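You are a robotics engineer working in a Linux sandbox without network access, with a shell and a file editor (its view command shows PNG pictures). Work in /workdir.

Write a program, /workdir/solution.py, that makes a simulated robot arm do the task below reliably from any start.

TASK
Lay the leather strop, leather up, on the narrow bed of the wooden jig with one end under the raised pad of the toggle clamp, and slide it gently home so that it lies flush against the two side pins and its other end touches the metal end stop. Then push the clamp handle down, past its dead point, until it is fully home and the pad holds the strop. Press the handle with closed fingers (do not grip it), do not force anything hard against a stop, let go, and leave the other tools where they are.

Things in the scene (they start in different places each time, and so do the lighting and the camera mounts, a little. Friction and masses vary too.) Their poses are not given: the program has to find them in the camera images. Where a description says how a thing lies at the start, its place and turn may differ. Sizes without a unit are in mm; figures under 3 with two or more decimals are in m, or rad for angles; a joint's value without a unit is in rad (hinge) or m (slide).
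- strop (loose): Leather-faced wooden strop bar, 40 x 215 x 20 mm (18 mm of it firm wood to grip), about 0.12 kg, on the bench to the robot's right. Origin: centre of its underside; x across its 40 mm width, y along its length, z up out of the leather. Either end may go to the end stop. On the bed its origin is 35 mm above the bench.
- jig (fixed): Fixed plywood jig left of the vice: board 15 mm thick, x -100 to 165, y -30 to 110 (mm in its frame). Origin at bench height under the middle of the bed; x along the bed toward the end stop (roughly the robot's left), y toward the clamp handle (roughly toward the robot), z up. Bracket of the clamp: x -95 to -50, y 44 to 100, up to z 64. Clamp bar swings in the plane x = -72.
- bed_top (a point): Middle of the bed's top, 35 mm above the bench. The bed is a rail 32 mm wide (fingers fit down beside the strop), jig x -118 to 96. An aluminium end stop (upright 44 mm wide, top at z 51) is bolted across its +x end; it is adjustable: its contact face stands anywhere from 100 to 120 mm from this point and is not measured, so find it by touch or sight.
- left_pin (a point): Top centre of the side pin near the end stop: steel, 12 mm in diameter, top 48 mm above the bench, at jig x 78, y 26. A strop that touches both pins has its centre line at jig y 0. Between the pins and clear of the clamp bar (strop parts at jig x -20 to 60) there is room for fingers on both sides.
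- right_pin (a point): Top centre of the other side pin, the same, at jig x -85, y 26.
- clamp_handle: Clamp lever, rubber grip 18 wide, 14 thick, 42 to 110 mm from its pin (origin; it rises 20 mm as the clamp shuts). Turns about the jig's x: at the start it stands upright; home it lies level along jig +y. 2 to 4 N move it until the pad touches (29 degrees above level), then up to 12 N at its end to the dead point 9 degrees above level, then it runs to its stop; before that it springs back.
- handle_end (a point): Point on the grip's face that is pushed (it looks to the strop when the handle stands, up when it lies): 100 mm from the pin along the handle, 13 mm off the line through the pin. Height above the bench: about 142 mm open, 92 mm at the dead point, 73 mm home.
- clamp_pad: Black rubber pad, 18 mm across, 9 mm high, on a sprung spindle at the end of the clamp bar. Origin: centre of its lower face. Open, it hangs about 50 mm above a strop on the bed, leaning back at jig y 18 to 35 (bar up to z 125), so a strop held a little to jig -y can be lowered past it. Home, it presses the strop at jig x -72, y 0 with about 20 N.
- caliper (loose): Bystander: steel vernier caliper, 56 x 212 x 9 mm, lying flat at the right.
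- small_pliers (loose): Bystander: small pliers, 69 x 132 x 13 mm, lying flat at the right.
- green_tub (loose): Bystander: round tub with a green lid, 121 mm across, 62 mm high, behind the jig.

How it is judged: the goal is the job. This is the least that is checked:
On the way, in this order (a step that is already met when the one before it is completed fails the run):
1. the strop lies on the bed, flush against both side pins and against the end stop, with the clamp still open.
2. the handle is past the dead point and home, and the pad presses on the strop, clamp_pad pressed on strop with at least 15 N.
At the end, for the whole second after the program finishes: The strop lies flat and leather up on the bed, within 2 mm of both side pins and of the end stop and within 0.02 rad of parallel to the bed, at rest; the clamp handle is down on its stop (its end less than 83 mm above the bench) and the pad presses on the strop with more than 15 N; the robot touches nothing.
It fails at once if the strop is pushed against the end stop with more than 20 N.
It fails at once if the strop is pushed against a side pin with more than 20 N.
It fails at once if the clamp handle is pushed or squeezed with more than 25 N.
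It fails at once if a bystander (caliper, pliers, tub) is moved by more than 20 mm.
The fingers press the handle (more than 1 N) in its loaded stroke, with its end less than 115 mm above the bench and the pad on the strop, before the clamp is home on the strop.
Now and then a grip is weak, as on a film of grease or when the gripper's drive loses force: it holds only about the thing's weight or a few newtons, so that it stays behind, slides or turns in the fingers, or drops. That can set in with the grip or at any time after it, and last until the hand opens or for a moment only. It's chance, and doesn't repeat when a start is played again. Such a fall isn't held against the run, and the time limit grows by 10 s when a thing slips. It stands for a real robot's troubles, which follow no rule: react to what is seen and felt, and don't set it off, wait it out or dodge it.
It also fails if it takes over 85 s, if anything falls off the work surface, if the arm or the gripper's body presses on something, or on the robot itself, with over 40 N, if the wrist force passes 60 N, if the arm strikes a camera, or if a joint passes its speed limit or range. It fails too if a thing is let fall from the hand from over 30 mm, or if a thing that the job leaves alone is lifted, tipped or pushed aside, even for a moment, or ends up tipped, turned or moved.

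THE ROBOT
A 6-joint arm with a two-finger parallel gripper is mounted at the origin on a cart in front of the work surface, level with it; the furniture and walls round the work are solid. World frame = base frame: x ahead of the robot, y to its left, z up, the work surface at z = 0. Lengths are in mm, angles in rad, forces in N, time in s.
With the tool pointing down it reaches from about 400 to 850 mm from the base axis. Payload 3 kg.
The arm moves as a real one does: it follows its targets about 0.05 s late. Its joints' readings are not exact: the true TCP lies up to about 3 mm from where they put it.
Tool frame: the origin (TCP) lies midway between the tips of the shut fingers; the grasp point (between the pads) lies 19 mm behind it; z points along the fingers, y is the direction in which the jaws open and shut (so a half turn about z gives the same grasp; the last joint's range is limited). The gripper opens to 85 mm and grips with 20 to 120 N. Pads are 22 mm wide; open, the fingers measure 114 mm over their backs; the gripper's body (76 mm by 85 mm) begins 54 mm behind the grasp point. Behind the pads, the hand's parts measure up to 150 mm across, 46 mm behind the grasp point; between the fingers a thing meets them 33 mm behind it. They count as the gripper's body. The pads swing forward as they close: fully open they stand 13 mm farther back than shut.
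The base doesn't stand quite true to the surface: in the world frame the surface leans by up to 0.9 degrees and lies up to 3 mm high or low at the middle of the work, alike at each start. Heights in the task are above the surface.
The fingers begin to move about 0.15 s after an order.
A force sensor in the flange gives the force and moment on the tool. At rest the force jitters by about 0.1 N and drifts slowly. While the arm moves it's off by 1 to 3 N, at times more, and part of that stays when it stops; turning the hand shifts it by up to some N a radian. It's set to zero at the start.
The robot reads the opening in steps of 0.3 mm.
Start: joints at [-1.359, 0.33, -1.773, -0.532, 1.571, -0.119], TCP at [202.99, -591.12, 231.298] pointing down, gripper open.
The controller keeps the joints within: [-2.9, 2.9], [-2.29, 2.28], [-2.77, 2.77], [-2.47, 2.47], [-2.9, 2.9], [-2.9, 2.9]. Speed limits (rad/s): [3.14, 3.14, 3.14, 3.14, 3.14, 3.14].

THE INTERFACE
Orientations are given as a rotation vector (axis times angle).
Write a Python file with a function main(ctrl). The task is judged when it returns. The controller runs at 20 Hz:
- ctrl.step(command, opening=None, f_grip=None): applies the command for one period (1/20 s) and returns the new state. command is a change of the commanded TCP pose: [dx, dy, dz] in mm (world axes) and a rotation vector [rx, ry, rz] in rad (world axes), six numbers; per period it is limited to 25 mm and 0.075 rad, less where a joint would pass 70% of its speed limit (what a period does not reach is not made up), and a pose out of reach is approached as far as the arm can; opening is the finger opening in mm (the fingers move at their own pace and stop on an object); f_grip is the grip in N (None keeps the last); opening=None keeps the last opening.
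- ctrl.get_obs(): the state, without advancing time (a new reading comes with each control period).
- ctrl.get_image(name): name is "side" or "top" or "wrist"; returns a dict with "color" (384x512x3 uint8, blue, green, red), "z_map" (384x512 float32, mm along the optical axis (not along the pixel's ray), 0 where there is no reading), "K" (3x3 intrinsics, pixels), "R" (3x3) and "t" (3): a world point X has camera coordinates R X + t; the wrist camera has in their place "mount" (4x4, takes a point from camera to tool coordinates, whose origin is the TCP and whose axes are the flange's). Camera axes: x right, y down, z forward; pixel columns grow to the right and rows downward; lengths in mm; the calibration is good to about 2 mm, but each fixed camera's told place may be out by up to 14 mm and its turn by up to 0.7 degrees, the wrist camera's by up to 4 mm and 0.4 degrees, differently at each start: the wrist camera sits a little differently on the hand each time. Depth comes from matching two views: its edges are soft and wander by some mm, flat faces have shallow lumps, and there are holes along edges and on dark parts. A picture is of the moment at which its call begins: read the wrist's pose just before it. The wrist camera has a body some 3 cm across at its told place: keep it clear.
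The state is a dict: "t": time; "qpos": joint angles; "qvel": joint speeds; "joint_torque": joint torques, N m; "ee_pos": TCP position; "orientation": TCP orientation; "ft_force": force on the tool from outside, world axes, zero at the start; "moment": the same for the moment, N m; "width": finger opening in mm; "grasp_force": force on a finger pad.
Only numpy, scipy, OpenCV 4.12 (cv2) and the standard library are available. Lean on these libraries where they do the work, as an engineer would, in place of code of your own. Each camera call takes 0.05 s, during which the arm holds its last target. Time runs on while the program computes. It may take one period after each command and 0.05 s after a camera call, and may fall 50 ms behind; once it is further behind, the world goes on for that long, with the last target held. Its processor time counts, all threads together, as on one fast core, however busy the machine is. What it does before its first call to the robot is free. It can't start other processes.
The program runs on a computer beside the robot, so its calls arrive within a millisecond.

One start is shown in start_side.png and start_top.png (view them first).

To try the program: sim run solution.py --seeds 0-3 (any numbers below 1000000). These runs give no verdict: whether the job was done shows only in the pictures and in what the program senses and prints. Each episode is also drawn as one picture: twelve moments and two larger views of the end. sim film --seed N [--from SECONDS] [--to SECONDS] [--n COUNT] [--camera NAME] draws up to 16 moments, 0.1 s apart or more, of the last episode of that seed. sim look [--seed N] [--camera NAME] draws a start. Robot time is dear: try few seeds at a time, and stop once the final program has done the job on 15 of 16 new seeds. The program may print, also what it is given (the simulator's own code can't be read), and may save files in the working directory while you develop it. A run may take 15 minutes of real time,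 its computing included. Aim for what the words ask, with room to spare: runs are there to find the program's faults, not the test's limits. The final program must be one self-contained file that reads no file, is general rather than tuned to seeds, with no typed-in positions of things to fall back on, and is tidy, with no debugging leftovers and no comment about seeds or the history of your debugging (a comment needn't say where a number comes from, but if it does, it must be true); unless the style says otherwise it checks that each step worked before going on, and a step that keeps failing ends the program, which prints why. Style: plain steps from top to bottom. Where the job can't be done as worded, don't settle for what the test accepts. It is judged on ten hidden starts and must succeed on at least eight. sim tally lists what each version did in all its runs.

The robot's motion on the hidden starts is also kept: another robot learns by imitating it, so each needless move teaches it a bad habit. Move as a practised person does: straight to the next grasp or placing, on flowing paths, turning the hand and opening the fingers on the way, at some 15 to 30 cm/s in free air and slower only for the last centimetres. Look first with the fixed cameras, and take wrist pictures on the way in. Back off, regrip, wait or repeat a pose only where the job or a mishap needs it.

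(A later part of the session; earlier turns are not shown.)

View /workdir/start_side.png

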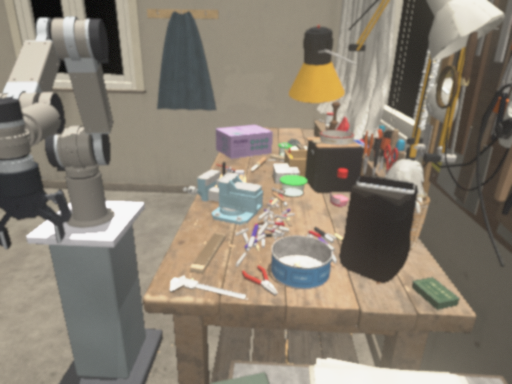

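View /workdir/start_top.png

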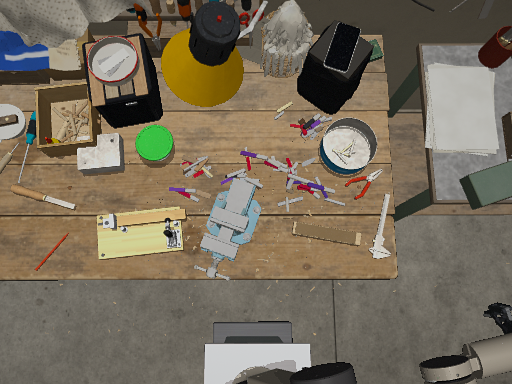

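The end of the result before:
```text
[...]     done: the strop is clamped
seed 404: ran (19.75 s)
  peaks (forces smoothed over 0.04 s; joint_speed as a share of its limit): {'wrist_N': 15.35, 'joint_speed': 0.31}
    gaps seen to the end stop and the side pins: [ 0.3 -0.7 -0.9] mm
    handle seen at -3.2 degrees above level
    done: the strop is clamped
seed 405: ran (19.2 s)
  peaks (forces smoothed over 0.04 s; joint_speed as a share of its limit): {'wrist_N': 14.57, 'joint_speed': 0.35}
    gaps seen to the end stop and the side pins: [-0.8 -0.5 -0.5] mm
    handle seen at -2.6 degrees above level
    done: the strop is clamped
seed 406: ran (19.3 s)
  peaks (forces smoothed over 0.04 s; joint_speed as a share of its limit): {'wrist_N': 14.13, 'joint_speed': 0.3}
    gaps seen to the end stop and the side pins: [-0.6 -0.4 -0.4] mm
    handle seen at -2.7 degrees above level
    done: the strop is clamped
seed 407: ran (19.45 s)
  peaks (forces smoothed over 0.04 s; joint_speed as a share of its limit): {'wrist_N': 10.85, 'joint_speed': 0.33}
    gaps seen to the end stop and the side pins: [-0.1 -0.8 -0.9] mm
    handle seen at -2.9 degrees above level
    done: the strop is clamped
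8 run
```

```bash
cd /workdir; sim run solution.py --seeds 408-415 | grep -v 'printed'; sim tally solution.py | tail -12; grep -n 'DBG\|seed' solution.py; awk 'length>120' solution.py
```

```text
seed 408: ran (19.7 s)
  peaks (forces smoothed over 0.04 s; joint_speed as a share of its limit): {'wrist_N': 15.23, 'joint_speed': 0.37}
    gaps seen to the end stop and the side pins: [-0.5 -0.6 -1. ] mm
    handle seen at -2.0 degrees above level
    done: the strop is clamped
seed 409: ran (19.4 s)
  peaks (forces smoothed over 0.04 s; joint_speed as a share of its limit): {'wrist_N': 13.09, 'joint_speed': 0.35}
    gaps seen to the end stop and the side pins: [ 0.1 -0.6 -0.6] mm
    handle seen at -2.9 degrees above level
    done: the strop is clamped
seed 410: ran (20.1 s)
  peaks (forces smoothed over 0.04 s; joint_speed as a share of its limit): {'wrist_N': 15.1, 'joint_speed': 0.39}
    gaps seen to the end stop and the side pins: [ 0.6 -0.8 -0.7] mm
    handle seen at -3.2 degrees above level
    done: the strop is clamped
seed 411: ran (19.9 s)
  peaks (forces smoothed over 0.04 s; joint_speed as a share of its limit): {'wrist_N': 13.82, 'joint_speed': 0.33}
    gaps seen to the end stop and the side pins: [-0.4 -0.4 -0.7] mm
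    handle seen at -2.0 degrees above level
    done: the strop is clamped
seed 412: ran (19.75 s)
  peaks (forces smoothed over 0.04 s; joint_speed as a share of its limit): {'wrist_N': 14.79, 'joint_speed': 0.27}
    gaps seen to the end stop and the side pins: [ 0.5 -0.7 -0.7] mm
    handle seen at -2.2 degrees above level
    done: the strop is clamped
seed 413: ran (19.6 s)
  peaks (forces smoothed over 0.04 s; joint_speed as a share of its limit): {'wrist_N': 7.33, 'joint_speed': 0.3}
    gaps seen to the end stop and the side pins: [-0.5 -1.  -1. ] mm
    handle seen at -2.4 degrees above level
    done: the strop is clamped
seed 414: ran (19.9 s)
  peaks (forces smoothed over 0.04 s; joint_speed as a share of its limit): {'wrist_N': 17.33, 'joint_speed': 0.23}
    gaps seen to the end stop and the side pins: [-0.3 -0.8 -1. ] mm
    handle seen at -2.9 degrees above level
    done: the strop is clamped
seed 415: ran (19.25 s)
  peaks (forces smoothed over 0.04 s; joint_speed as a share of its limit): {'wrist_N': 20.12, 'joint_speed': 0.3}
    gaps seen to the end stop and the side pins: [ 0.1 -0.9 -0.9] mm
    handle seen at -2.7 degrees above level
    done: the strop is clamped
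seed 408 drawn, picture: /workdir/pics/film_112_408.png
seed 409 drawn, picture: /workdir/pics/film_112_409.png
seed 410 drawn, picture: /workdir/pics/film_112_410.png
seed 411 drawn, picture: /workdir/pics/film_112_411.png
seed 412 drawn, picture: /workdir/pics/film_112_412.png
seed 413 drawn, picture: /workdir/pics/film_112_413.png
seed 414 drawn, picture: /workdir/pics/film_112_414.png
seed 415 drawn, picture: /workdir/pics/film_112_415.png
8 run
version 22, d2.py: 1 runs, on seeds 14; peak wrist force 16 N, highest fall 0 mm, largest shift of a thing to be left alone 0 mm
version 23, d.py: 3 runs, on seeds 107,113-114; peak wrist force 10 N, highest fall 0 mm, largest shift of a thing to be left alone 0 mm
version 24, d1.py: 1 runs, on seeds 13; peak wrist force 18 N, highest fall 0 mm, largest shift of a thing to be left alone 0 mm
version 25, d2.py: 1 runs, on seeds 14; peak wrist force 10 N, highest fall 1 mm, largest shift of a thing to be left alone 0 mm
version 26, d.py: 2 runs, on seeds 15,114; peak wrist force 13 N, highest fall 0 mm, largest shift of a thing to be left alone 0 mm
version 27, solution.py: 16 runs, on seeds 200-215; peak wrist force 34 N, highest fall 16 mm, largest shift of a thing to be left alone 0 mm
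version 28, d.py: 1 runs, on seeds 210; peak wrist force 34 N, highest fall 0 mm, largest shift of a thing to be left alone 0 mm
version 29, solution.py: 2 runs, on seeds 209-210; peak wrist force 10 N, highest fall 0 mm, largest shift of a thing to be left alone 0 mm
version 30, solution.py: 8 runs, on seeds 300-307; peak wrist force 20 N, highest fall 0 mm, largest shift of a thing to be left alone 0 mm
version 31, d.py: 2 runs, on seeds 300,304; peak wrist force 20 N, highest fall 0 mm, largest shift of a thing to be left alone 0 mm
version 32, d.py: 2 runs, on seeds 300,304; peak wrist force 16 N, highest fall 0 mm, largest shift of a thing to be left alone 0 mm
version 33, solution.py as it stands: 16 runs, on seeds 400-415; peak wrist force 20 N, highest fall 0 mm, largest shift of a thing to be left alone 0 mm
```

```bash
cd /workdir; sim tally | tail -30; wc solution.py; cat solution.py; ls pics | tail -5
```

```text
versions 1-21: 57 runs
version 22, d2.py: 1 runs, on seeds 14; peak wrist force 16 N, highest fall 0 mm, largest shift of a thing to be left alone 0 mm
version 23, d.py: 3 runs, on seeds 107,113-114; peak wrist force 10 N, highest fall 0 mm, largest shift of a thing to be left alone 0 mm
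version 24, d1.py: 1 runs, on seeds 13; peak wrist force 18 N, highest fall 0 mm, largest shift of a thing to be left alone 0 mm
version 25, d2.py: 1 runs, on seeds 14; peak wrist force 10 N, highest fall 1 mm, largest shift of a thing to be left alone 0 mm
version 26, d.py: 2 runs, on seeds 15,114; peak wrist force 13 N, highest fall 0 mm, largest shift of a thing to be left alone 0 mm
version 27, solution.py: 16 runs, on seeds 200-215; peak wrist force 34 N, highest fall 16 mm, largest shift of a thing to be left alone 0 mm
version 28, d.py: 1 runs, on seeds 210; peak wrist force 34 N, highest fall 0 mm, largest shift of a thing to be left alone 0 mm
version 29, solution.py: 2 runs, on seeds 209-210; peak wrist force 10 N, highest fall 0 mm, largest shift of a thing to be left alone 0 mm
version 30, solution.py: 8 runs, on seeds 300-307; peak wrist force 20 N, highest fall 0 mm, largest shift of a thing to be left alone 0 mm
version 31, d.py: 2 runs, on seeds 300,304; peak wrist force 20 N, highest fall 0 mm, largest shift of a thing to be left alone 0 mm
version 32, d.py: 2 runs, on seeds 300,304; peak wrist force 16 N, highest fall 0 mm, largest shift of a thing to be left alone 0 mm
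version 33, solution.py as it stands: 16 runs, on seeds 400-415; peak wrist force 20 N, highest fall 0 mm, largest shift of a thing to be left alone 0 mm
  885  5125 40034 solution.py
"""Lay the strop in the jig, slide it home by touch and shut the toggle clamp.

Lengths are in mm, angles in rad, forces in N. Poses are 4x4 matrices. The strop's
frame here has its origin in the middle of its underside and x along its length.
The hand's frame is the tool frame turned upright: origin at the TCP, z toward the
wrist, jaws along y, camera on the -x side.
"""
import cv2
import numpy as np
from scipy import fft
from scipy.interpolate import CubicHermiteSpline
from scipy.optimize import least_squares
from scipy.spatial import cKDTree
from scipy.spatial.transform import Rotation

cv2.setNumThreads(1)

DT = 0.05
UP = np.array([0.0, 0.0, 1.0])
ATTEMPTS = 6

STROP_LENGTH, STROP_WIDTH, STROP_HEIGHT = 215.0, 40.0, 20.0
BED_TOP = 35.0
PINS = [(-85.0, 26.0), (78.0, 26.0)]
STOP_THICKNESS = 12.0
# Boxes as x0, x1, y0, y1, top.
STROP = (-STROP_LENGTH / 2, STROP_LENGTH / 2, -STROP_WIDTH / 2, STROP_WIDTH / 2, STROP_HEIGHT - 1)
BOARD, BED, CLAMP = (-100, 165, -30, 110, 15), (-118, 96, -16, 16, BED_TOP), (-84, -60, 24, 90, 55)
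CLAMP_X, HANDLE_PIN_Y, HANDLE_FACE = -72.0, 78.0, 13.0

MAP_CORNER, MAP_SHAPE, CELL = (220, -640), (108, 256), 5.0      # the top camera's height map

GRIP = 60.0
OPEN = 64.0
TIP_HEIGHT = 2.5        # TCP above the strop's underside in the grasp
GRASP_POINT = 19.0      # from the TCP up to the middle of the pads
FINGER_TIP = 7.0        # half the thickness of the shut fingertips
LAY_GAP = 6.5           # the strop is laid down this far from the end stop
PIN_GAP = 4.0           # and reaches the stop this far from the side pins
CREEP = 5.5             # mm/s at which a contact is made
BUMP = 12.0             # change of force that stops a free move


class Failure(Exception):
    """The job can't go on."""


class Mishap(Exception):
    """A step went wrong in a way that another try can mend."""


class Bump(Mishap):
    """A free move met something."""


# ---------------------------------------------------------------- geometry

def pose(x=0.0, y=0.0, z=0.0, turn=(0.0, 0.0, 0.0)):
    matrix = np.eye(4)
    matrix[:3, :3] = Rotation.from_rotvec(turn).as_matrix()
    matrix[:3, 3] = x, y, z
    return matrix


TOOL = pose(turn=(0, np.pi, 0))     # the tool frame in the hand's frame, and its own inverse


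def frame(origin, along, up):
    """The pose at origin with its z axis up and its x axis nearest to along."""
    z = up / np.linalg.norm(up)
    y = np.cross(z, along)
    y /= np.linalg.norm(y)
    return np.vstack([np.column_stack([np.cross(y, z), y, z, origin]), [0, 0, 0, 1]])


def local(matrix, points):
    """World points in the frame of matrix."""
    return (points - matrix[:3, 3]) @ matrix[:3, :3]


def onto(bench, thing):
    """The pose of thing, set level on the bench."""
    spot = thing[:3, 3] - bench[:3, 2] * local(bench, thing[:3, 3])[2]
    return frame(spot, thing[:3, 0], bench[:3, 2])


def plane_of(points):
    """The pose at the points' centre, z up out of their plane and x along their longest spread.

    x points leftward as seen from the robot's base, which keeps the last joint within its range.
    """
    centre = points.mean(0, dtype=float)
    normal, _, along = np.linalg.eigh(np.cov(points.T))[1].T
    leftward = Rotation.from_rotvec(UP * np.radians(102)).apply(centre * [1, 1, 0])
    return frame(centre, np.copysign(1, along @ leftward) * along, np.copysign(1, normal[2]) * normal)


def box_outline(x0, x1, y0, y1, z):
    """Points round the top of a box with their outward normals: rows of x, y, z, nx, ny."""
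    xs, ys = np.arange(x0 + 4, x1 - 3, 5.0), np.arange(y0 + 4, y1 - 3, 3.0)
    return np.array([(x, y, z, 0, n) for x in xs for y, n in ((y0, -1), (y1, 1))]
                    + [(x, y, z, n, 0) for y in ys for x, n in ((x0, -1), (x1, 1))])


def pin_outline(x, y):
    turns = np.arange(12) * np.pi / 6
    return np.array([(x + 6 * c, y + 6 * s, 48, c, s) for c, s in zip(np.cos(turns), np.sin(turns))])


class Template:
    """The heights of a thing made of boxes, with bare bench round it, at a number of turns."""

    def __init__(self, boxes, degrees):
        self.yaws = np.radians(degrees)
        rows, cols = np.meshgrid(*(fft.fftfreq(n, 1 / n) * CELL for n in MAP_SHAPE), indexing="ij")
        cos, sin = np.cos(self.yaws)[:, None, None], np.sin(self.yaws)[:, None, None]
        x, y = rows * cos + cols * sin, cols * cos - rows * sin
        heights, weights = np.zeros((2, *x.shape), np.float32)
        for x0, x1, y0, y1, top in boxes:
            outside = np.maximum.reduce([x0 - x, x - x1, y0 - y, y - y1])
            heights[outside < 0], weights[outside < 14] = top, 1
        weights /= weights.sum((1, 2), keepdims=True)
        self.spectra = fft.rfft2([weights, weights * heights]).conj()
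        self.energy = (weights * heights ** 2).sum((1, 2), keepdims=True)

    def match(self, heights):
        """The best fit to a height map: its pose on the bench and its root mean square error."""
        misfit = self.energy + fft.irfft2(fft.rfft2(heights ** 2) * self.spectra[0]
                                          - 2 * fft.rfft2(heights) * self.spectra[1])
        turn, *cell = np.unravel_index(misfit.argmin(), misfit.shape)
        return pose(*np.multiply(cell, CELL) + MAP_CORNER, 0, UP * self.yaws[turn]), np.sqrt(misfit.min())


JIG_TEMPLATE = Template([BOARD, BED, CLAMP], range(66, 115, 4))
STROP_TEMPLATE = Template([STROP], range(0, 180, 6))
JIG_OUTLINE = np.vstack([box_outline(*BOARD), box_outline(*BED), pin_outline(*PINS[0]), pin_outline(*PINS[1])])
STROP_OUTLINE = box_outline(*STROP)
STROP_OUTLINE = STROP_OUTLINE[STROP_OUTLINE[:, 3] < 1]      # the leading end can merge with the end stop


# ---------------------------------------------------------------- vision

def relief(heights):
    """The spread of heights round each pixel."""
    return cv2.morphologyEx(np.ascontiguousarray(heights), cv2.MORPH_GRADIENT, np.ones((3, 3)))


class View:
    """A depth picture with its pixels as world points. hand is the hand's pose for a wrist picture."""

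    def __init__(self, image, hand=None):
        self.K, self.hand = image["K"], hand
        self.depth = cv2.medianBlur(image["z_map"], 3)
        if hand is None:
            self.camera = np.linalg.inv(np.vstack([np.c_[image["R"], image["t"]], [0, 0, 0, 1]]))
            stride = 1
        else:
            self.camera = hand @ TOOL @ image["mount"]
            stride = 2
        z = self.depth[::stride, ::stride]
        rows, cols = np.indices(z.shape, np.float32) * stride
        rays = np.dstack([(cols - self.K[0, 2]) / self.K[0, 0] * z, (rows - self.K[1, 2]) / self.K[1, 1] * z, z])
        self.grid = cv2.transform(rays.astype(np.float32), self.camera[:3])
        self.valid = z > 0
        self.points = self.grid[self.valid]

    def bench(self):
        """A frame in the bench top, above the world's origin."""
        points = self.points[::11]
        points = points[(abs(points[:, 2]) < 35) & (points[:, 0] > 300) & (np.hypot(*points[:, :2].T) < 900)]
        design = np.c_[points[:, :2], np.ones(len(points))]
        fit = np.array([0.0, 0.0, np.percentile(points[:, 2], 25)])
        for band in (9, 6, 4, 3, 3):
            near = abs(points[:, 2] - design @ fit) < band
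            fit = np.linalg.lstsq(design[near], points[near, 2], rcond=None)[0]
        return frame([0, 0, fit[2]], [1, 0, 0], np.array([-fit[0], -fit[1], 1]))

    def height_map(self, bench):
        """Mean heights above the bench, cut off at the height of the clamp's template."""
        points = local(bench, self.points)
        cells = np.rint((points[:, :2] - MAP_CORNER) / CELL).astype(int)
        inside = ((cells >= 0) & (cells < MAP_SHAPE)).all(1)
        index, size = np.ravel_multi_index(cells[inside].T, MAP_SHAPE), np.prod(MAP_SHAPE)
        total = np.bincount(index, np.clip(points[inside, 2], 0, CLAMP[-1]), size)
        return (total / np.bincount(index, minlength=size).clip(1)).reshape(MAP_SHAPE).astype(np.float32)

    def bars(self, crease):
        """The flat faces within reach that are about as long as the strop, as (pose of the middle, width).

        A face ends at a step, or where the surface bends by more than crease.
        """
        heights = cv2.medianBlur(self.grid[..., 2].copy(), 3)
        smooth = self.valid & (relief(heights) < 6) & (abs(heights - cv2.blur(heights, (3, 3))) < crease)
        count, labels, stats, _ = cv2.connectedComponentsWithStats(smooth.astype(np.uint8), connectivity=4)
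        found = []
        for label in range(1, count):
            left, top, cols, rows, area = stats[label]
            if not 70 < area < 8000:
                continue
            window = np.s_[max(top - 3, 0):top + rows + 3, max(left - 3, 0):left + cols + 3]
            core = labels[window] == label
            face = plane_of(self.grid[window][core])
            if face[2, 2] < 0.6 or face[2, 3] < -20 or not 330 < np.hypot(*face[:2, 3]) < 800:
                continue
            with_rim = cv2.dilate(core.astype(np.uint8), np.ones((5, 5))) > 0
            points = local(face, self.grid[window][with_rim & self.valid[window]])
            points = points[abs(points[:, 2]) < 4.5]
            if len(points) < area / 2:
                continue
            low, high = np.percentile(points[:, :2], [0.5, 99.5], axis=0)
            length, width = high - low
            if -18 < length - STROP_LENGTH < 25 and 10 < width < STROP_WIDTH + 8:
                found.append((face @ pose(*(low + high) / 2), width))
        return found

    def fit_outline(self, guess, outline, reach):
        """Shift and turn guess in its plane until the outline lies on the steps in the depth picture.

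        Gives None if too little of the outline is seen within reach of where guess puts it.
        """
        spots, normals = outline[:, :3], np.c_[outline[:, 3:], np.zeros(len(outline))]
        offsets = np.arange(-reach - 4, reach + 4, 0.5)
        probes = spots[:, None] + offsets[:, None] * normals[:, None]
        pixels = local(np.linalg.inv(guess) @ self.camera, probes) @ self.K.T
        depth = cv2.remap(self.depth, (pixels[..., :2] / pixels[..., 2:]).astype(np.float32), None,
                          cv2.INTER_NEAREST)
        drop = (local(guess, self.camera[:3, 3])[2] - spots[:, 2:]) * (depth / pixels[..., 2] - 1)
        windows = np.lib.stride_tricks.sliding_window_view
        on_top = windows((drop > -4.5) & (drop < 7), 8, axis=1).sum(2)
        below = windows(drop >= 7, 8, axis=1).sum(2)
        score = on_top[:, :-8] + below[:, 8:]
        seen = score.max(1) >= 14
        rounding = 0.8 * pixels[:, 0, 2] / self.K[0, 0]     # a soft edge shows most of a pixel too far in
        misses = (offsets[score.argmax(1) + 8] - 0.25 + rounding)[seen]
        spots, normals = spots[seen], normals[seen]
        if min((normals[:, :2] ** 2).sum(0)) < 4:
            return None
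        design = np.c_[normals[:, :2], np.cross(spots, normals)[:, 2] / 100]
        x, y, yaw = least_squares(lambda q: design @ q - misses, np.zeros(3), lambda q: design, loss="soft_l1").x
        return guess @ pose(x, y, 0, (0, 0, yaw / 100))

    def held_strop(self):
        """The strop's place in the hand's frame and its slope along the hand's x."""
        points = local(self.hand, self.points)
        x, y, z = points[(abs(points - [-86, 0, 10]) < [64, 30, 60]).all(1)].T
        strip = (abs(y) < 10) & (x > -75)
        if strip.sum() < 100:
            raise Mishap("the strop isn't seen in the hand")
        slope, top = np.polyfit(x[strip], z[strip], 1)
        face = abs(z - top - slope * x) < 4.5
        near_fingers = face & (x > -48)
        if not (near_fingers & strip).any():
            raise Mishap("the strop isn't seen in the hand")
        end = np.percentile(x[face & (abs(y) < 12)], 0.3) * np.hypot(1, slope) - 0.7     # less the soft edge
        middle = np.percentile(y[near_fingers], [1, 99]).mean()
        return np.array([end + STROP_LENGTH / 2, middle, top - STROP_HEIGHT]), slope

    def leather_up(self, strop):
        """Whether the strop's upper face steps down at one end, where the leather stops short."""
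        points = local(strop @ pose(z=STROP_HEIGHT), self.points)
        x, _, z = points[(abs(points) < [103, 10, 5]).all(1)].T
        z = z - np.polyval(np.polyfit(x[abs(x) < 85], z[abs(x) < 85], 1), x)
        return any(np.median(z[end]) < -1.2 for end in (x < -94, x > 94) if end.any())

    def room_to_grip(self, strop, width):
        """The grasp nearest the strop's middle that nothing in view is in the way of, or None.

        It is given as a shift of the hand from its usual grasp, along the strop and upward.
        """
        solid = self.grid[self.valid & (relief(self.grid[..., 2]) < 25)]
        in_hand = local(self.hand, solid)
        own = (in_hand[:, 2] > -10) & (np.hypot(in_hand[:, 0], in_hand[:, 1]) < 90)
        points = local(strop @ pose(z=TIP_HEIGHT), solid[~own])
        points = points[(points[:, 2] > 2) & (abs(points[:, 1]) < 80)]
        for along in sorted(range(-80, 81, 10), key=abs):
            for up in (0, 4):
                x, y, z = (points - [along, 0, up]).T
                beside = abs(y) - width / 2
                fingers = (abs(x) < 14) & (beside > 4) & (beside < np.where(z > 9, 22, 15)) & (z > 2)
                links = (abs(x) < 23) & (beside < 46) & (z > 42)
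< truncated lines 295-543 >
...None
    arm.drive(-UP * CREEP)
    tare = arm.obs["ft_force"]
    while arm.obs["ft_force"][2] < tare[2] + 3:
        if arm.obs["ee_pos"][2] < spot[2, 3] - 3:
            return None
        arm.drive(-UP * CREEP)
    arm.drive(UP * (arm.obs["ee_pos"][2] - arm.target[2, 3]) / DT)      # stop pressing
    arm.velocity = np.zeros(3)
    return tare


def lift(arm, scene):
    """Lift the strop and see that it came along well; if not, put it back."""
    arm.move(pose(z=75) @ arm.target, 125, UP * 210)
    held, slope = arm.look().held_strop()
    if not sits_well(held, slope):
        arm.move(pose(z=20) @ arm.target, 100)
        lay_down(arm, scene.strop @ pose(z=-held[2]), slope)
        arm.release(20)
        raise Mishap("the strop slipped in the fingers and was put back")
    arm.camera_shift += held[1]     # the jaws centre the strop


def carry_to_jig(arm, scene):
    """Carry the strop over the vice and start down beside the clamp, measuring the jig on the way."""
    def beside_clamp(aside, height):
        return scene.jig @ pose(scene.home_x - LAY_GAP, -aside, height + TIP_HEIGHT)

    start = arm.target[:3, 3].copy()
    above = beside_clamp(35, max(scene.highest(start, scene.jig[:3, 3], 130) + 35, start[2]))
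    rise = UP * (above[2, 3] - start[2])
    way = above[:3, 3] - start - rise
    if np.linalg.norm(way) > 250:
        way /= np.linalg.norm(way)
        arm.move(pose(*way * 65 + rise) @ arm.target, 190, way * 200)
        arm.move(pose(*way * -35) @ above, 220, way * 130)
    else:
        arm.move(pose(*rise) @ arm.target, 120)
        arm.move(above, 120)
    scene.refit_jig(arm.look(), 20)
    arm.move(beside_clamp(14, 110), 140, -UP * 150)


def slide_direction(scene):
    """The way the strop slides, in the jig's frame: round the robot's base, toward the stop and the pins.

    The shoulder and the elbow stand still for this, so the height stays put. When they
    reverse, their friction lets the hand dip and press the strop into the bed.
    """
    way = np.cross(UP, (scene.jig @ pose(scene.home_x))[:3, 3]) @ scene.jig[:3, :3]
    return way / way[0]


def lay_on_bed(arm, scene):
    """Lay the strop on the bed, a little short of the stop and the pins; regrip it there if it has slipped."""
    view = arm.look()
    scene.refit_jig(view, 5)
    held, slope = view.held_strop()
    spot = np.array([scene.home_x, -PIN_GAP, BED_TOP]) - LAY_GAP * slide_direction(scene) * [1, 1, 0]
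    tare = lay_down(arm, scene.jig @ pose(*spot - held), slope)
    if tare is None or not sits_well(held, slope):
        print(f"{arm.obs['t']:.1f} s: the strop has slipped in the fingers, regripping it on the bed")
        arm.release(10)
        arm.move(scene.jig @ pose(*spot - [held[0], held[1], -TIP_HEIGHT]), 30)
        if abs(arm.look().held_strop()[1]) > 0.025:
            raise Mishap("the strop doesn't lie flat on the bed")
        tare = arm.obs["ft_force"]
        close_on_strop(arm)
    return held, tare


def slide_to_stop(arm, scene, held, tare):
    """Slide the strop along the bed until the end stop is felt.

    In a weak grip the strop stays at the stop unfelt while the fingers slide on; check_seat decides then.
    """
    axes = scene.jig[:3, :3]
    while True:
        force = (arm.obs["ft_force"] - tare) @ axes
        to_go = scene.home_x - held[0] - local(scene.jig, arm.obs["ee_pos"])[0]
        friction = 0.3 * abs(force[2])
        if -force[0] > friction + (4 if to_go < 3.5 else 7):
            if -2.5 < to_go < 3.5:
                scene.home_x -= to_go
            return
        if to_go < -4.5 or -force[1] > friction + 6:
            print(f"{arm.obs['t']:.1f} s: the end stop wasn't felt")
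            return
        way = np.cross(UP, arm.target[:3, 3])
        arm.drive(way / (way @ axes[:, 0]) * CREEP)


def push_to_pins(arm, scene):
    """Loosen the grip and push the strop with the far finger into the corner of pins and stop.

    Lying loose, it turns by itself until it touches both pins.
    """
    axes = scene.jig[:3, :3]
    gripped = arm.obs["width"]
    arm.release(5)
    tare = arm.obs["ft_force"]
    while True:
        to_go = (arm.obs["width"] - gripped) / 2 - local(scene.jig, arm.obs["ee_pos"])[1]
        force = (arm.obs["ft_force"] - tare) @ axes
        if -force[1] > 3.5:
            break
        if to_go < -6:
            raise Mishap("the side pins weren't felt")
        arm.drive(axes @ [0.3, 1, 0] * (CREEP if to_go < 3.5 else 2.5 * CREEP))
    arm.release(15)


def check_seat(arm, scene):
    """Rise off the strop and see that it lies home."""
    arm.move(pose(z=55) @ arm.target, 100, UP * 150)
    view = arm.look()
    scene.refit_jig(view, 4)
    strop = view.fit_outline(scene.jig @ pose(scene.home_x, 0, BED_TOP), STROP_OUTLINE, 8)
    if strop is None:
        raise Mishap("the strop isn't seen lying on the bed")
    there = np.linalg.inv(scene.jig) @ strop
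    gaps = np.array([scene.home_x - there[0, 3]] + [-there[1, 3] - there[1, 0] * (x - there[0, 3]) for x, _ in PINS])
    print(f"gaps seen to the end stop and the side pins: {np.round(gaps, 1)} mm")
    if gaps.max() > 1.4 or gaps[0] < -3:
        scene.home_x -= min(gaps[0], 0)
        raise Mishap("the strop isn't flush")


# ---------------------------------------------------------------- shutting the clamp

def handle_pin_height(angle):
    return np.interp(np.degrees(angle), [15, 25, 43, 66, 90], [63.5, 62.5, 57.5, 48, 42])


def fingertips_at(scene, angle):
    """The hand's pose that puts the fingertips' leading edge on the handle when that is angle above level.

    The edge creeps outward along the handle, so that friction helps the push. The hand leans
    a little, which keeps the arm from folding up at the end of the stroke.
    """
    radius = np.interp(np.degrees(angle), [5, 65, 90], [100, 94, 98])
    y = HANDLE_PIN_Y + radius * np.cos(angle) - HANDLE_FACE * np.sin(angle)
    z = handle_pin_height(angle) + radius * np.sin(angle) + HANDLE_FACE * np.cos(angle)
    return scene.jig @ pose(CLAMP_X, y, z, (np.radians(10), 0, 0)) @ pose(y=-FINGER_TIP)


def press_handle(arm, scene, angle):
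    """Swing the handle over from angle with the shut fingertips and follow it until its stop is felt."""
    axes = scene.jig[:3, :3]
    angle += np.radians(8)
    arm.opening = 0
    arm.move(fingertips_at(scene, angle), 105, axes @ [0, np.sin(angle), -np.cos(angle)] * 70)
    if arm.obs["width"] > 3:
        raise Mishap("the fingers didn't shut")
    tare = arm.obs["ft_force"]
    while True:
        force = (arm.obs["ft_force"] - tare) @ axes
        height = local(scene.jig, arm.obs["ee_pos"])[2]
        if height < 80 and force[2] > 4:
            return
        if np.linalg.norm(force) > 21:
            raise Mishap("the handle resists too much")
        if height < 64:
            raise Mishap("the handle's stop wasn't felt")
        speed = np.interp(np.degrees(angle), [0, 4, 13, 18, 25, 33, 48], [10, 40, 40, 17, 17, 45, 75])
        speed *= np.interp(np.linalg.norm(force), [11, 18], [1, 0.2])
        angle -= speed * DT / 100
        arm.step(arm.change_to(fingertips_at(scene, angle)))


def rise_and_see_handle(arm, scene):
    """Lift the fingers off the handle and measure its angle above level."""
    arm.velocity = np.zeros(3)
    arm.move(pose(z=55) @ arm.target, 100)
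    x, y, z = local(scene.jig, arm.look().points).T
    y, z = y - HANDLE_PIN_Y, z - handle_pin_height(0)
    grip = (abs(x - CLAMP_X) < 5) & (y > -18) & (z > 0) & (abs(np.hypot(y, z) - 75) < 15)
    if grip.sum() < 10:
        raise Failure("the handle isn't seen")
    return np.median(np.arctan2(z[grip], y[grip]) - np.arcsin(HANDLE_FACE / np.hypot(y[grip], z[grip])))


# ---------------------------------------------------------------- getting the strop back after a mishap

def find_strop_again(arm, scene):
    """Back off, look for the strop and hover over it. Gives the wrist view, the strop's pose and its width."""
    arm.opening = OPEN
    arm.move(pose(z=85) @ arm.target, 120)
    view = arm.look()
    seen = scene.strops_in(view)
    if seen:
        rough = seen[0][0]
    else:
        fly(arm, scene, arm.park)
        rough = scene.newcomer(View(arm.ctrl.get_image("top")))
    spot = rough[:3, 3].copy()
    spot[2] = max(spot[2] + 85, scene.highest(spot, spot, 100) - 20)
    hover = frame(spot, rough[:3, 0], scene.jig[:3, 2])
    change = arm.change_to(hover)
    if np.linalg.norm(change[:3]) > 30 or np.linalg.norm(change[3:]) > 0.3:
        fly(arm, scene, hover)
        view = arm.look()
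        seen = scene.strops_in(view)
    if not seen:
        raise Mishap("the wrist camera doesn't show the strop where it was expected")
    strop, width = seen[0]
    refined = view.fit_outline(strop, STROP_OUTLINE, 12) if width == STROP_WIDTH else None
    return view, strop if refined is None else refined, width


def pull_clear(arm, scene, strop):
    """If one end of the gripped strop may be under something, draw it out lengthwise."""
    ends = [(strop @ pose(side * STROP_LENGTH / 2))[:3, 3] for side in (-1, 1)]
    back, front = (int(scene.highest(end, end, 22) > end[2] + 60) for end in ends)
    if back != front:
        shift = pose(55 * (back - front), 0, 8)
        arm.move(arm.target @ shift, 45)
        scene.strop = strop @ shift


def move_to_clear_place(arm, scene, place, along, up):
    """Carry the strop to place and let it go there; one that stood on its side is tipped onto a wide face."""
    spot = place @ pose(along, 0, TIP_HEIGHT + up)
    room = 20
    if arm.holding < STROP_WIDTH:
        edge = -STROP_HEIGHT / 2
        spot = place @ pose(along, edge, 0, (np.pi / 4, 0, 0)) @ pose(0, -edge, STROP_HEIGHT + TIP_HEIGHT + up)
        room = 25
    arm.move(pose(z=60) @ arm.target, 100)
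    if abs(arm.look().held_strop()[1]) > 0.06:
        raise Mishap("the strop has turned in the fingers")
    fly(arm, scene, pose(z=50) @ spot)
    lay_down(arm, spot)
    arm.release(room)
    arm.move(arm.target @ pose(z=30), 60)
    arm.move(place @ pose(z=65), 100)


def turn_over(arm, strop):
    """Turn the strop end over end: stand it up by one end, swing the hand over that end, lay it down again."""
    def hand_at(x, z, lean):
        return strop @ pose(x, 0, z, (0, np.radians(lean), 0)) @ pose(z=-GRASP_POINT)

    end, above = STROP_LENGTH / 2 - 20, STROP_HEIGHT + 3    # where the grasp point holds the lying strop
    standing, across = STROP_LENGTH / 2 + end, above - STROP_HEIGHT / 2
    arm.move(hand_at(-end, above, -45) @ pose(z=40), 110)
    arm.move(hand_at(-end, above, -45), 60)
    close_on_strop(arm)
    arm.move(hand_at(-end, above + 100, -45), 110, UP * 100)
    arm.move(hand_at(across, standing + 35, 45), 100)
    lay_down(arm, hand_at(across, standing, 45))
    arm.release(14)
    arm.move(hand_at(-across, standing, -60), 100)
    close_on_strop(arm)
    arm.move(hand_at(-across, standing + 35, -60), 70)
    arm.move(hand_at(end, above + 100, 30), 100, -UP * 60)
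    lay_down(arm, hand_at(end, above, 30))
    arm.release(20)
    arm.move(arm.target @ pose(z=30), 60)
    arm.move(strop @ pose(z=45), 120)


def put_back(arm, scene):
    """After a mishap with the strop still in the hand: lay it on the bench, however it now sits in the fingers."""
    arm.move(pose(z=60) @ arm.target, 100)
    place = scene.clear_place()
    fly(arm, scene, place @ pose(z=110))
    held, slope = arm.look().held_strop()
    lay_down(arm, place @ pose(z=STROP_WIDTH - arm.holding - held[2]), slope)
    arm.release(20)


def regrasp(arm, scene):
    """Get hold of the strop's middle again, leather up, shifting it and turning it over first if need be."""
    for _ in range(5):
        view, strop, width = find_strop_again(arm, scene)
        leather_up = width == STROP_WIDTH and view.leather_up(strop)
        scene.strop = strop
        if leather_up and scene.on_bed(strop):
            x, y, _ = local(scene.jig, strop[:3, 3])
            grasp(arm, scene.jig @ pose(x, min(y, -PIN_GAP), BED_TOP), 80)
            return
        place = scene.clear_place()
        there = np.linalg.inv(place) @ strop
        if width == STROP_WIDTH and not leather_up and np.linalg.norm(there[:3, 3]) < 35 and there[0, 0] > 0.98:
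            print(f"{arm.obs['t']:.1f} s: turning the strop over")
            turn_over(arm, onto(view.bench(), strop))
            continue
        shift = view.room_to_grip(strop, width)
        if shift is None:
            raise Failure("the strop lies where the fingers can't get at it")
        along, up = shift
        arm.opening = width + 13
        arm.move(strop @ pose(along, 0, 50), 100)
        grasp(arm, strop @ pose(along, 0, up), 45, width)
        pull_clear(arm, scene, strop)
        if leather_up and along == 0:
            return
        print(f"{arm.obs['t']:.1f} s: taking the strop to a clear place")
        move_to_clear_place(arm, scene, place, along, up)
    raise Failure("the strop could not be laid leather up")


# ---------------------------------------------------------------- the job

def seat_strop(arm, scene):
    """Fetch the strop and bring it home on the bed, picking it up again after a mishap."""
    for attempt in range(ATTEMPTS):
        try:
            if attempt == 0:
                approach_strop(arm, scene)
                grasp(arm, scene.strop, 100)
            else:
                if arm.holding:
                    put_back(arm, scene)
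                regrasp(arm, scene)
            if scene.on_bed(scene.strop):
                arm.move(pose(z=8) @ arm.target, 30)
            else:
                lift(arm, scene)
                carry_to_jig(arm, scene)
            held, tare = lay_on_bed(arm, scene)
            slide_to_stop(arm, scene, held, tare)
            push_to_pins(arm, scene)
            check_seat(arm, scene)
            return
        except Mishap as mishap:
            print(f"{arm.obs['t']:.1f} s: {mishap}")
    raise Failure("the strop could not be seated")


def shut_clamp(arm, scene):
    """Press the handle home, and press it again if it springs back."""
    angle = np.pi / 2
    for _ in range(ATTEMPTS):
        try:
            press_handle(arm, scene, angle)
        except Mishap as mishap:
            print(f"{arm.obs['t']:.1f} s: {mishap}")
        angle = rise_and_see_handle(arm, scene)
        print(f"handle seen at {np.degrees(angle):.1f} degrees above level")
        if angle < np.radians(4):
            return
        arm.move(pose(z=30) @ fingertips_at(scene, angle + np.radians(8)), 100)
    raise Failure("the handle doesn't stay down")


def main(ctrl):
    arm = Arm(ctrl)
    try:
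        scene = Scene(View(ctrl.get_image("top")))
        seat_strop(arm, scene)
        shut_clamp(arm, scene)
        print("done: the strop is clamped")
    except (Failure, Mishap) as failure:
        print(f"stopped: {failure}")
part_0_0.png
part_1_5.png
part_2_210.png
part_3_215.png
part_4_210.png
```

```bash
cd /workdir; cat dev.py; cat t17.py; cat solution.py dev.py > d.py; sim run d.py --seeds 415; python3 t17.py 1 | tail -80
```

```bash
cd /workdir; sed -n 293,546p solution.py
```

```text

import pickle, os, traceback
class Rec:
    def __init__(s,c): s.c=c;s.log=[];s.shots=[];s.marks=[]
    def step(s,cmd,opening=None,f_grip=None):
        o=s.c.step(cmd,opening,f_grip);s.log.append((np.array(cmd),opening,o));return o
    def get_obs(s): return s.c.get_obs()
    def get_image(s,n):
        o=s.c.get_obs();im=s.c.get_image(n);s.shots.append((n,o,im));return im
_main=main
def main(ctrl):
    np.set_printoptions(precision=2,suppress=True,linewidth=170)
    r=Rec(ctrl)
    try:_main(r)
    except Exception: print(traceback.format_exc())
    i=0
    while os.path.exists(f'/workdir/data/r{i}.pkl'): i+=1
    print('log',i,'t',ctrl.get_obs()['t'])
    pickle.dump(dict(log=r.log,shots=r.shots),open(f'/workdir/data/r{i}.pkl','wb'))
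import pickle,numpy as np,glob,sys
np.set_printoptions(precision=2,suppress=True,linewidth=170)
n=len(glob.glob('/workdir/data/r*.pkl'))
for k in range(n-int(sys.argv[1]),n):
  D=pickle.load(open(f'/workdir/data/r{k}.pkl','rb'));L=D['log'];print(k)
  F=np.array([np.linalg.norm(o['ft_force']) for c,op,o in L]);i=F.argmax()
  for c,op,o in L[max(i-36,0):i+12:2]: print(round(o['t'],2),c[:3],o['ee_pos'],o['ft_force'],(o['qpos'][1:4]*1000).round(2),round(o['width'],1))
seed 415: ran (22.85 s)
  peaks (forces smoothed over 0.04 s; joint_speed as a share of its limit): {'wrist_N': 17.93, 'joint_speed': 0.3}
  printed:
    4.3 s: the strop slipped out of the fingers
    gaps seen to the end stop and the side pins: [-0.3 -0.8 -0.9] mm
    handle seen at -2.6 degrees above level
    done: the strop is clamped
    log 33 t 21.55
seed 415 drawn, picture: /workdir/pics/film_113_415.png
1 run
33
12.2 [-0.   -0.   -0.28] [490.41 375.11  37.08] [-0.42  0.82 -0.24] [  722.97 -1940.44 -1077.9 ] 38.7
12.3 [-0.   -0.   -0.28] [490.4  375.12  36.59] [-0.82  0.2  -0.46] [  724.27 -1940.47 -1079.31] 38.7
12.4 [-0.   -0.   -0.28] [490.37 375.1   36.02] [-0.32 -0.12 -0.4 ] [  725.69 -1940.5  -1080.69] 38.7
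12.5 [-0.   -0.   -0.28] [490.35 375.08  35.45] [-0.67 -0.22 -0.47] [  727.15 -1940.5  -1082.09] 38.7
12.6 [-0.   -0.   -0.28] [490.33 375.07  34.87] [-1.06 -0.39 -0.74] [  728.6  -1940.5  -1083.49] 38.7
12.7 [-0.   -0.   -0.28] [490.31 375.06  34.31] [-1.33 -0.47 -0.8 ] [  730.05 -1940.5  -1084.9 ] 38.7
12.8 [-0.   -0.   -0.28] [490.4  375.12  33.93] [-1.57 -0.05  3.54] [  731.35 -1940.46 -1086.67] 38.7
12.9 [-0.23  0.31  0.  ] [490.47 375.16  33.93] [-1.35  0.03  2.01] [  731.56 -1940.48 -1087.26] 38.7
13.0 [-0.23  0.31  0.  ] [490.11 375.63  33.94] [-0.74 -0.49  1.42] [  731.56 -1940.48 -1087.26] 38.7
13.1 [-0.23  0.31  0.  ] [489.54 376.37  33.94] [-0.87 -0.81  2.3 ] [  731.56 -1940.48 -1087.26] 38.7
13.2 [-0.24  0.31  0.  ] [489.03 377.03  33.94] [-0.17 -0.56  2.16] [  731.56 -1940.48 -1087.26] 38.7
13.3 [-0.24  0.31  0.  ] [488.55 377.65  33.94] [-0.05 -0.47  2.28] [  731.56 -1940.48 -1087.26] 38.7
13.4 [-0.24  0.31  0.  ] [488.09 378.25  33.94] [-0.43 -0.69  1.33] [  731.56 -1940.48 -1087.26] 38.7
13.5 [-0.24  0.31  0.  ] [487.62 378.86  33.94] [-0.48 -0.64  1.3 ] [  731.56 -1940.48 -1087.26] 38.7
13.6 [-0.24  0.31  0.  ] [487.15 379.46  33.94] [-0.14 -1.05  1.83] [  731.56 -1940.47 -1087.26] 38.7
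13.7 [-0.24  0.31  0.  ] [486.73 379.91  33.89] [ 1.06 -1.57 11.28] [  731.5  -1940.41 -1086.81] 38.7
13.8 [-0.24  0.31  0.  ] [486.29 380.46  33.89] [ 1.01 -1.65 10.4 ] [  731.5 -1940.4 -1086.8] 38.7
13.9 [-0.24  0.31  0.  ] [485.91 380.93  33.89] [ 1.46 -6.43 11.4 ] [  731.5  -1940.42 -1086.8 ] 38.7
14.0 [0. 0. 0.] [485.87 380.96  33.88] [  1.3  -10.95  13.18] [  731.5  -1940.43 -1086.79] 38.7
14.1 [0. 0. 0.] [485.87 380.96  33.89] [  1.38 -11.1   12.81] [  731.5  -1940.43 -1086.79] 38.7
14.2 [-0.66  0.29  0.01] [484.91 381.48  33.42] [ 0.44  0.93 -0.56] [  731.58 -1940.5  -1085.08] 43.7
14.3 [-0.66  0.29  0.01] [482.98 381.96  32.6 ] [ 0.53 -0.16  0.25] [  731.42 -1942.97 -1085.08] 43.7
14.4 [-0.66  0.29  0.01] [481.47 382.51  32.86] [-0.52 -0.56 -0.03] [  729.42 -1945.58 -1085.1 ] 43.7
14.5 [-0.26  0.11  0.  ] [480.12 382.97  33.03] [-1.18 -0.31 -0.62] [  727.74 -1947.89 -1085.09] 43.7
```

```text
        height_map = view.height_map(bench)

        def find(name, template, outline):
            rough, misfit = template.match(height_map)
            found = view.fit_outline(bench @ rough, outline, 10)
            if misfit > 11 or found is None:
                raise Failure(f"the top camera doesn't show the {name}")
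            return found

        self.jig = find("jig", JIG_TEMPLATE, JIG_OUTLINE)
        self.strop = self.first_place = find("strop", STROP_TEMPLATE, STROP_OUTLINE)
        self.top_error = np.zeros(3)

        # Where along the bed the strop's middle is when its end touches the stop.
        points = local(self.jig, view.points)
        upright = points[(abs(points - [118, 0, 53]) < [28, 15, 10]).all(1)]
        stop = np.clip(upright[:, 0].mean() - STOP_THICKNESS / 2, 100, 120) if len(upright) > 5 else 100
        self.home_x = stop - STROP_LENGTH / 2

        # What stands on the bench besides the strop, and where the bench ends.
        heights = local(bench, view.grid)[..., 2]
        from_strop = abs(local(self.strop, view.grid)[..., :2]) - [STROP_LENGTH / 2, STROP_WIDTH / 2]
        heights[(from_strop < 12).all(2)] = 0
        ahead = view.valid & (heights < 300) & (view.grid[..., 0] > 300)
        self.top_bench, self.bare_heights = bench, np.where(ahead, heights, np.inf)
        uneven = ahead & (abs(heights) > 7)
        self.obstacles = np.c_[view.grid[uneven, :2], heights[uneven]]

    def correct_top_camera(self, strop):
        """Take the wrist camera's pose of the strop, and shift the rest by the error that it reveals."""
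        self.top_error = self.strop[:3, 3] - strop[:3, 3]
        self.strop = self.first_place = strop
        self.jig[:3, 3] -= self.top_error
        self.obstacles[:, :2] -= self.top_error[:2]

    def highest(self, start, end, radius):
        """The height of the tallest thing within radius of the way from start to end."""
        way = end[:2] - start[:2]
        spots = self.obstacles[:, :2] - start[:2]
        along = np.clip(spots @ way / (way @ way + 1e-9), 0, 1)
        near = np.linalg.norm(spots - np.outer(along, way), axis=1) < radius
        return self.obstacles[near, 2].max(initial=0)

    def refit_jig(self, view, reach):
        jig = view.fit_outline(onto(view.bench(), self.jig), JIG_OUTLINE, reach)
        if jig is None:
            raise Mishap("the wrist camera doesn't show the jig where it was expected")
        self.jig = jig

    def on_bed(self, strop):
        """Whether the strop lies on the bed near enough to be slid home."""
        there = np.linalg.inv(self.jig) @ strop
        return (abs(there[:3, 3] - [self.home_x - 8, -LAY_GAP, BED_TOP]) < [11, 8, 3]).all() and there[0, 0] > 0.995

    def strops_in(self, view):
        """The faces in a wrist view that may be the strop's, the one that looks most nearly up first.

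        Each is given as (pose that the strop would have with the leather there, width of the face).
        """
        bench, found = view.bench(), []
        for crease in (0.8, 0.4):
            for face, width in view.bars(crease):
                spots = [(face @ pose(x))[:3, 3] for x in (-80, -40, 0, 40, 80)]
                before = np.median([self.highest(spot, spot, 4) for spot in spots])
                if local(bench, face[:3, 3])[2] > max(before + 9, 15) and width > 14:
                    found.append((face @ pose(z=-STROP_HEIGHT), STROP_WIDTH if width > 29 else STROP_HEIGHT))
            if found:
                break
        return sorted(found, key=lambda strop: -strop[0][2, 2])

    def newcomer(self, view):
        """The rough pose of what stands out in a new top view above the bench as first seen without the strop."""
        heights = local(self.top_bench, view.grid)[..., 2]
        new = view.valid & (heights > np.maximum(self.bare_heights, 0) + 11) & (heights < 300)
        new = cv2.morphologyEx(new.astype(np.uint8), cv2.MORPH_CLOSE, np.ones((3, 3)))
        new = cv2.morphologyEx(new, cv2.MORPH_OPEN, np.ones((3, 3)))
        _, labels, stats, _ = cv2.connectedComponentsWithStats(new)
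        areas = stats[1:, cv2.CC_STAT_AREA]
        if areas.max(initial=0) < 150:
            raise Failure("the strop can't be found")
        points = view.grid[view.valid & (labels == areas.argmax() + 1)]
        return pose(*-self.top_error - UP * STROP_HEIGHT) @ plane_of(points)

    def clear_place(self):
        """A bare strip of bench near where the strop first lay, as far as can be from tall things."""
        place = frame(self.first_place[:3, 3], [0, 1, 0], self.first_place[:3, 2])
        shifts = np.mgrid[-120:121:10, -80:81:10].reshape(2, -1).T
        spots = place[:2, 3] + shifts @ place[:2, :2].T
        strips = spots[:, None] + np.linspace(-1, 1, 9)[:, None] * place[:2, 0] * STROP_LENGTH / 2
        beside_strip = cKDTree(self.obstacles[:, :2]).query(strips, k=[4])[0].min((1, 2)) - 45
        beside_hand = cKDTree(self.obstacles[self.obstacles[:, 2] > 90, :2]).query(spots)[0] - 220
        reach = np.linalg.norm(spots, axis=1) - 460
        return place @ pose(*shifts[np.minimum.reduce([beside_strip, beside_hand, reach]).argmax()])


# ---------------------------------------------------------------- motion

class Arm:
    """Keeps the commanded pose and velocity of the hand, so that one move flows into the next."""

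    def __init__(self, ctrl):
        self.ctrl = ctrl
        self.obs = ctrl.get_obs()
        self.target, self.park = self.hand(), self.hand()
        self.velocity = np.zeros(3)
        self.opening = OPEN
        self.holding = 0.0          # the width of what is gripped
        self.camera_shift = 0.0     # how far the wrist camera's told place is out along the jaws

    def hand(self):
        return pose(*self.obs["ee_pos"], self.obs["orientation"]) @ TOOL

    def look(self):
        self.obs = self.ctrl.get_obs()
        image = self.ctrl.get_image("wrist")
        image["mount"] = pose(y=-self.camera_shift) @ image["mount"]
        return View(image, self.hand())

    def step(self, change):
        self.obs = self.ctrl.step(change, self.opening, GRIP)
        self.target[:3, :3] = Rotation.from_rotvec(change[3:]).as_matrix() @ self.target[:3, :3]
        self.target[:3, 3] += change[:3]
        self.velocity = change[:3] / DT
        if self.holding and self.obs["width"] < self.holding - 8:
            self.holding = 0.0
            raise Mishap("the strop slipped out of the fingers")

    def drive(self, velocity):
        self.step(np.r_[velocity * DT, 0, 0, 0])

    def change_to(self, goal):
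        turn = Rotation.from_matrix(goal[:3, :3] @ self.target[:3, :3].T).as_rotvec()
        return np.r_[goal[:3, 3] - self.target[:3, 3], turn]

    def move(self, goal, speed, end_velocity=(0, 0, 0), bump=BUMP):
        """A smooth move at the given mean speed, from the present velocity to end_velocity."""
        change = self.change_to(goal)
        steps = round(max(np.linalg.norm(change[:3]) / speed, np.linalg.norm(change[3:]) / 0.8, 0.2) / DT)
        path = CubicHermiteSpline([0, steps * DT], [np.zeros(6), change],
                                  [np.r_[self.velocity, 0, 0, 0], np.r_[end_velocity, 0, 0, 0]])
        least = np.inf
        for increment in np.diff(path(np.arange(steps + 1) * DT), axis=0):
            self.step(increment)
            force = np.linalg.norm(self.obs["ft_force"])
            least = min(least, force)
            if force > least + bump:
                self.step(-np.r_[self.target[:3, 3] - self.obs["ee_pos"], 0, 0, 0])
                self.velocity = np.zeros(3)
                raise Bump("the hand bumped into something")
        self.velocity = np.array(end_velocity, float)

    def fingers(self, opening, done):
        """Order an opening and stand still until done(state), for a second at most."""
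        self.opening = opening
        for _ in range(20):
            self.drive(np.zeros(3))
            if done(self.obs):
                return

    def release(self, room):
        """Open the fingers by room and wait until they are clear of the strop."""
        width, self.holding = self.obs["width"], 0.0
        self.fingers(width + room, lambda obs: obs["width"] > width + min(room - 1, 6))


# ---------------------------------------------------------------- seating the strop

def fly(arm, scene, goal, end_velocity=(0, 0, 0)):
    """Move the hand to goal: directly if the way is clear, else over what stands in it."""
    start = arm.target[:3, 3]
    radius, margin = (200, 55) if arm.holding else (60, 30)
    clear = scene.highest(start, goal[:3, 3], radius) + margin
    if np.linalg.norm(start[:2] - goal[:2, 3]) > 40:
        if start[2] < clear:
            arm.move(pose(z=clear - start[2]) @ arm.target, 130)
        if goal[2, 3] < clear:
            arm.move(pose(z=clear - goal[2, 3]) @ goal, 190)
    arm.move(goal, min(220, 80 + np.linalg.norm(arm.change_to(goal)[:3]) / 2), end_velocity)


def approach_strop(arm, scene):
    """Fly to the strop and measure it with the wrist camera on the way down."""
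    fly(arm, scene, scene.strop @ pose(-15, 0, 115), scene.strop[:3, :3] @ [40, 0, -120])
    view = arm.look()
    guess = onto(view.bench(), scene.strop)
    for aside in (0, -20, 20):
        rough = view.fit_outline(guess @ pose(y=aside), STROP_OUTLINE, 40)
        strop = None if rough is None else view.fit_outline(rough, STROP_OUTLINE, 4)
        if strop is not None:
            scene.correct_top_camera(strop)
            return
    raise Mishap("the wrist camera doesn't show the strop where it was expected")


def close_on_strop(arm, width=STROP_WIDTH):
    """Grip the strop where the hand is; a grip that feels weak is let go and taken anew."""
    for _ in range(3):
        arm.fingers(0, lambda obs: obs["grasp_force"] > 0.8 * GRIP or obs["width"] < width - 10)
        if abs(arm.obs["width"] - width) > 5:
            raise Mishap("the fingers didn't close on the strop")
        if arm.obs["grasp_force"] > 0.8 * GRIP:
            arm.holding = width
            return
        print(f"{arm.obs['t']:.1f} s: the grip is weak, taking it anew")
        arm.release(10)
    raise Mishap("the grip stays weak")


def grasp(arm, strop, speed, width=STROP_WIDTH):
    arm.move(strop @ pose(z=TIP_HEIGHT), speed)
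    close_on_strop(arm, width)


def sits_well(held, slope):
    """Whether the strop is level enough in the hand and deep enough between the fingers."""
    return abs(slope) < 0.04 and held[2] > -10


def lay_down(arm, spot, slope=0.0):
    """Lower the hand toward spot, the last part straight down and creeping, until the strop is felt to rest.

    A strop that hangs askew is lowered more slowly and turns level as its end meets the ground.
    Gives the force reading from before the contact, or None if no gentle contact was felt.
    """
    droop = min(abs(slope), 0.6) * STROP_LENGTH / 2
    try:
        if abs(slope) > 0.04:
            arm.move(pose(z=5 + droop) @ spot, 85, -UP * 20)
            arm.move(pose(z=1) @ spot, 20, bump=2 * BUMP)
            return None
        if arm.target[2, 3] > spot[2, 3] + 60:
            arm.move(pose(z=28 + droop) @ spot, 120, -UP * 90)
        arm.move(pose(z=2 + droop) @ spot, 48, -UP * CREEP)
    except Bump:
        if arm.obs["ee_pos"][2] > spot[2, 3] + 11:
            raise
        return None
    arm.drive(-UP * CREEP)
    tare = arm.obs["ft_force"]
    while arm.obs["ft_force"][2] < tare[2] + 3:
        if arm.obs["ee_pos"][2] < spot[2, 3] - 3:
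            return None
        arm.drive(-UP * CREEP)
    arm.drive(UP * (arm.obs["ee_pos"][2] - arm.target[2, 3]) / DT)      # stop pressing
    arm.velocity = np.zeros(3)
    return tare


def lift(arm, scene):
    """Lift the strop and see that it came along well; if not, put it back."""
    arm.move(pose(z=75) @ arm.target, 125, UP * 210)
    held, slope = arm.look().held_strop()
    if not sits_well(held, slope):
        arm.move(pose(z=20) @ arm.target, 100)
```

View /workdir/pics/film_113_415.png

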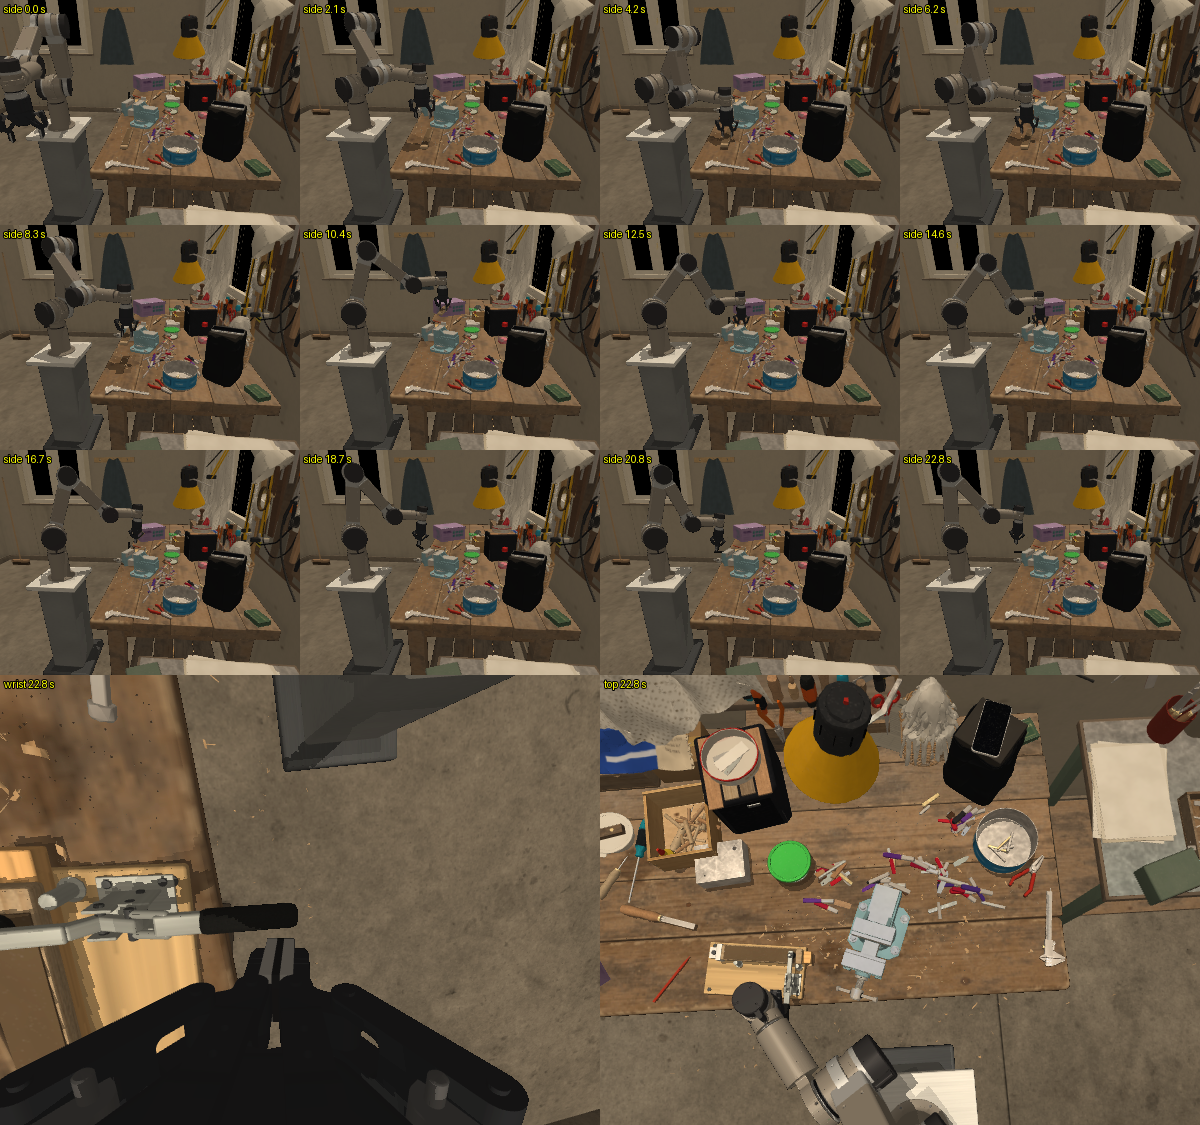

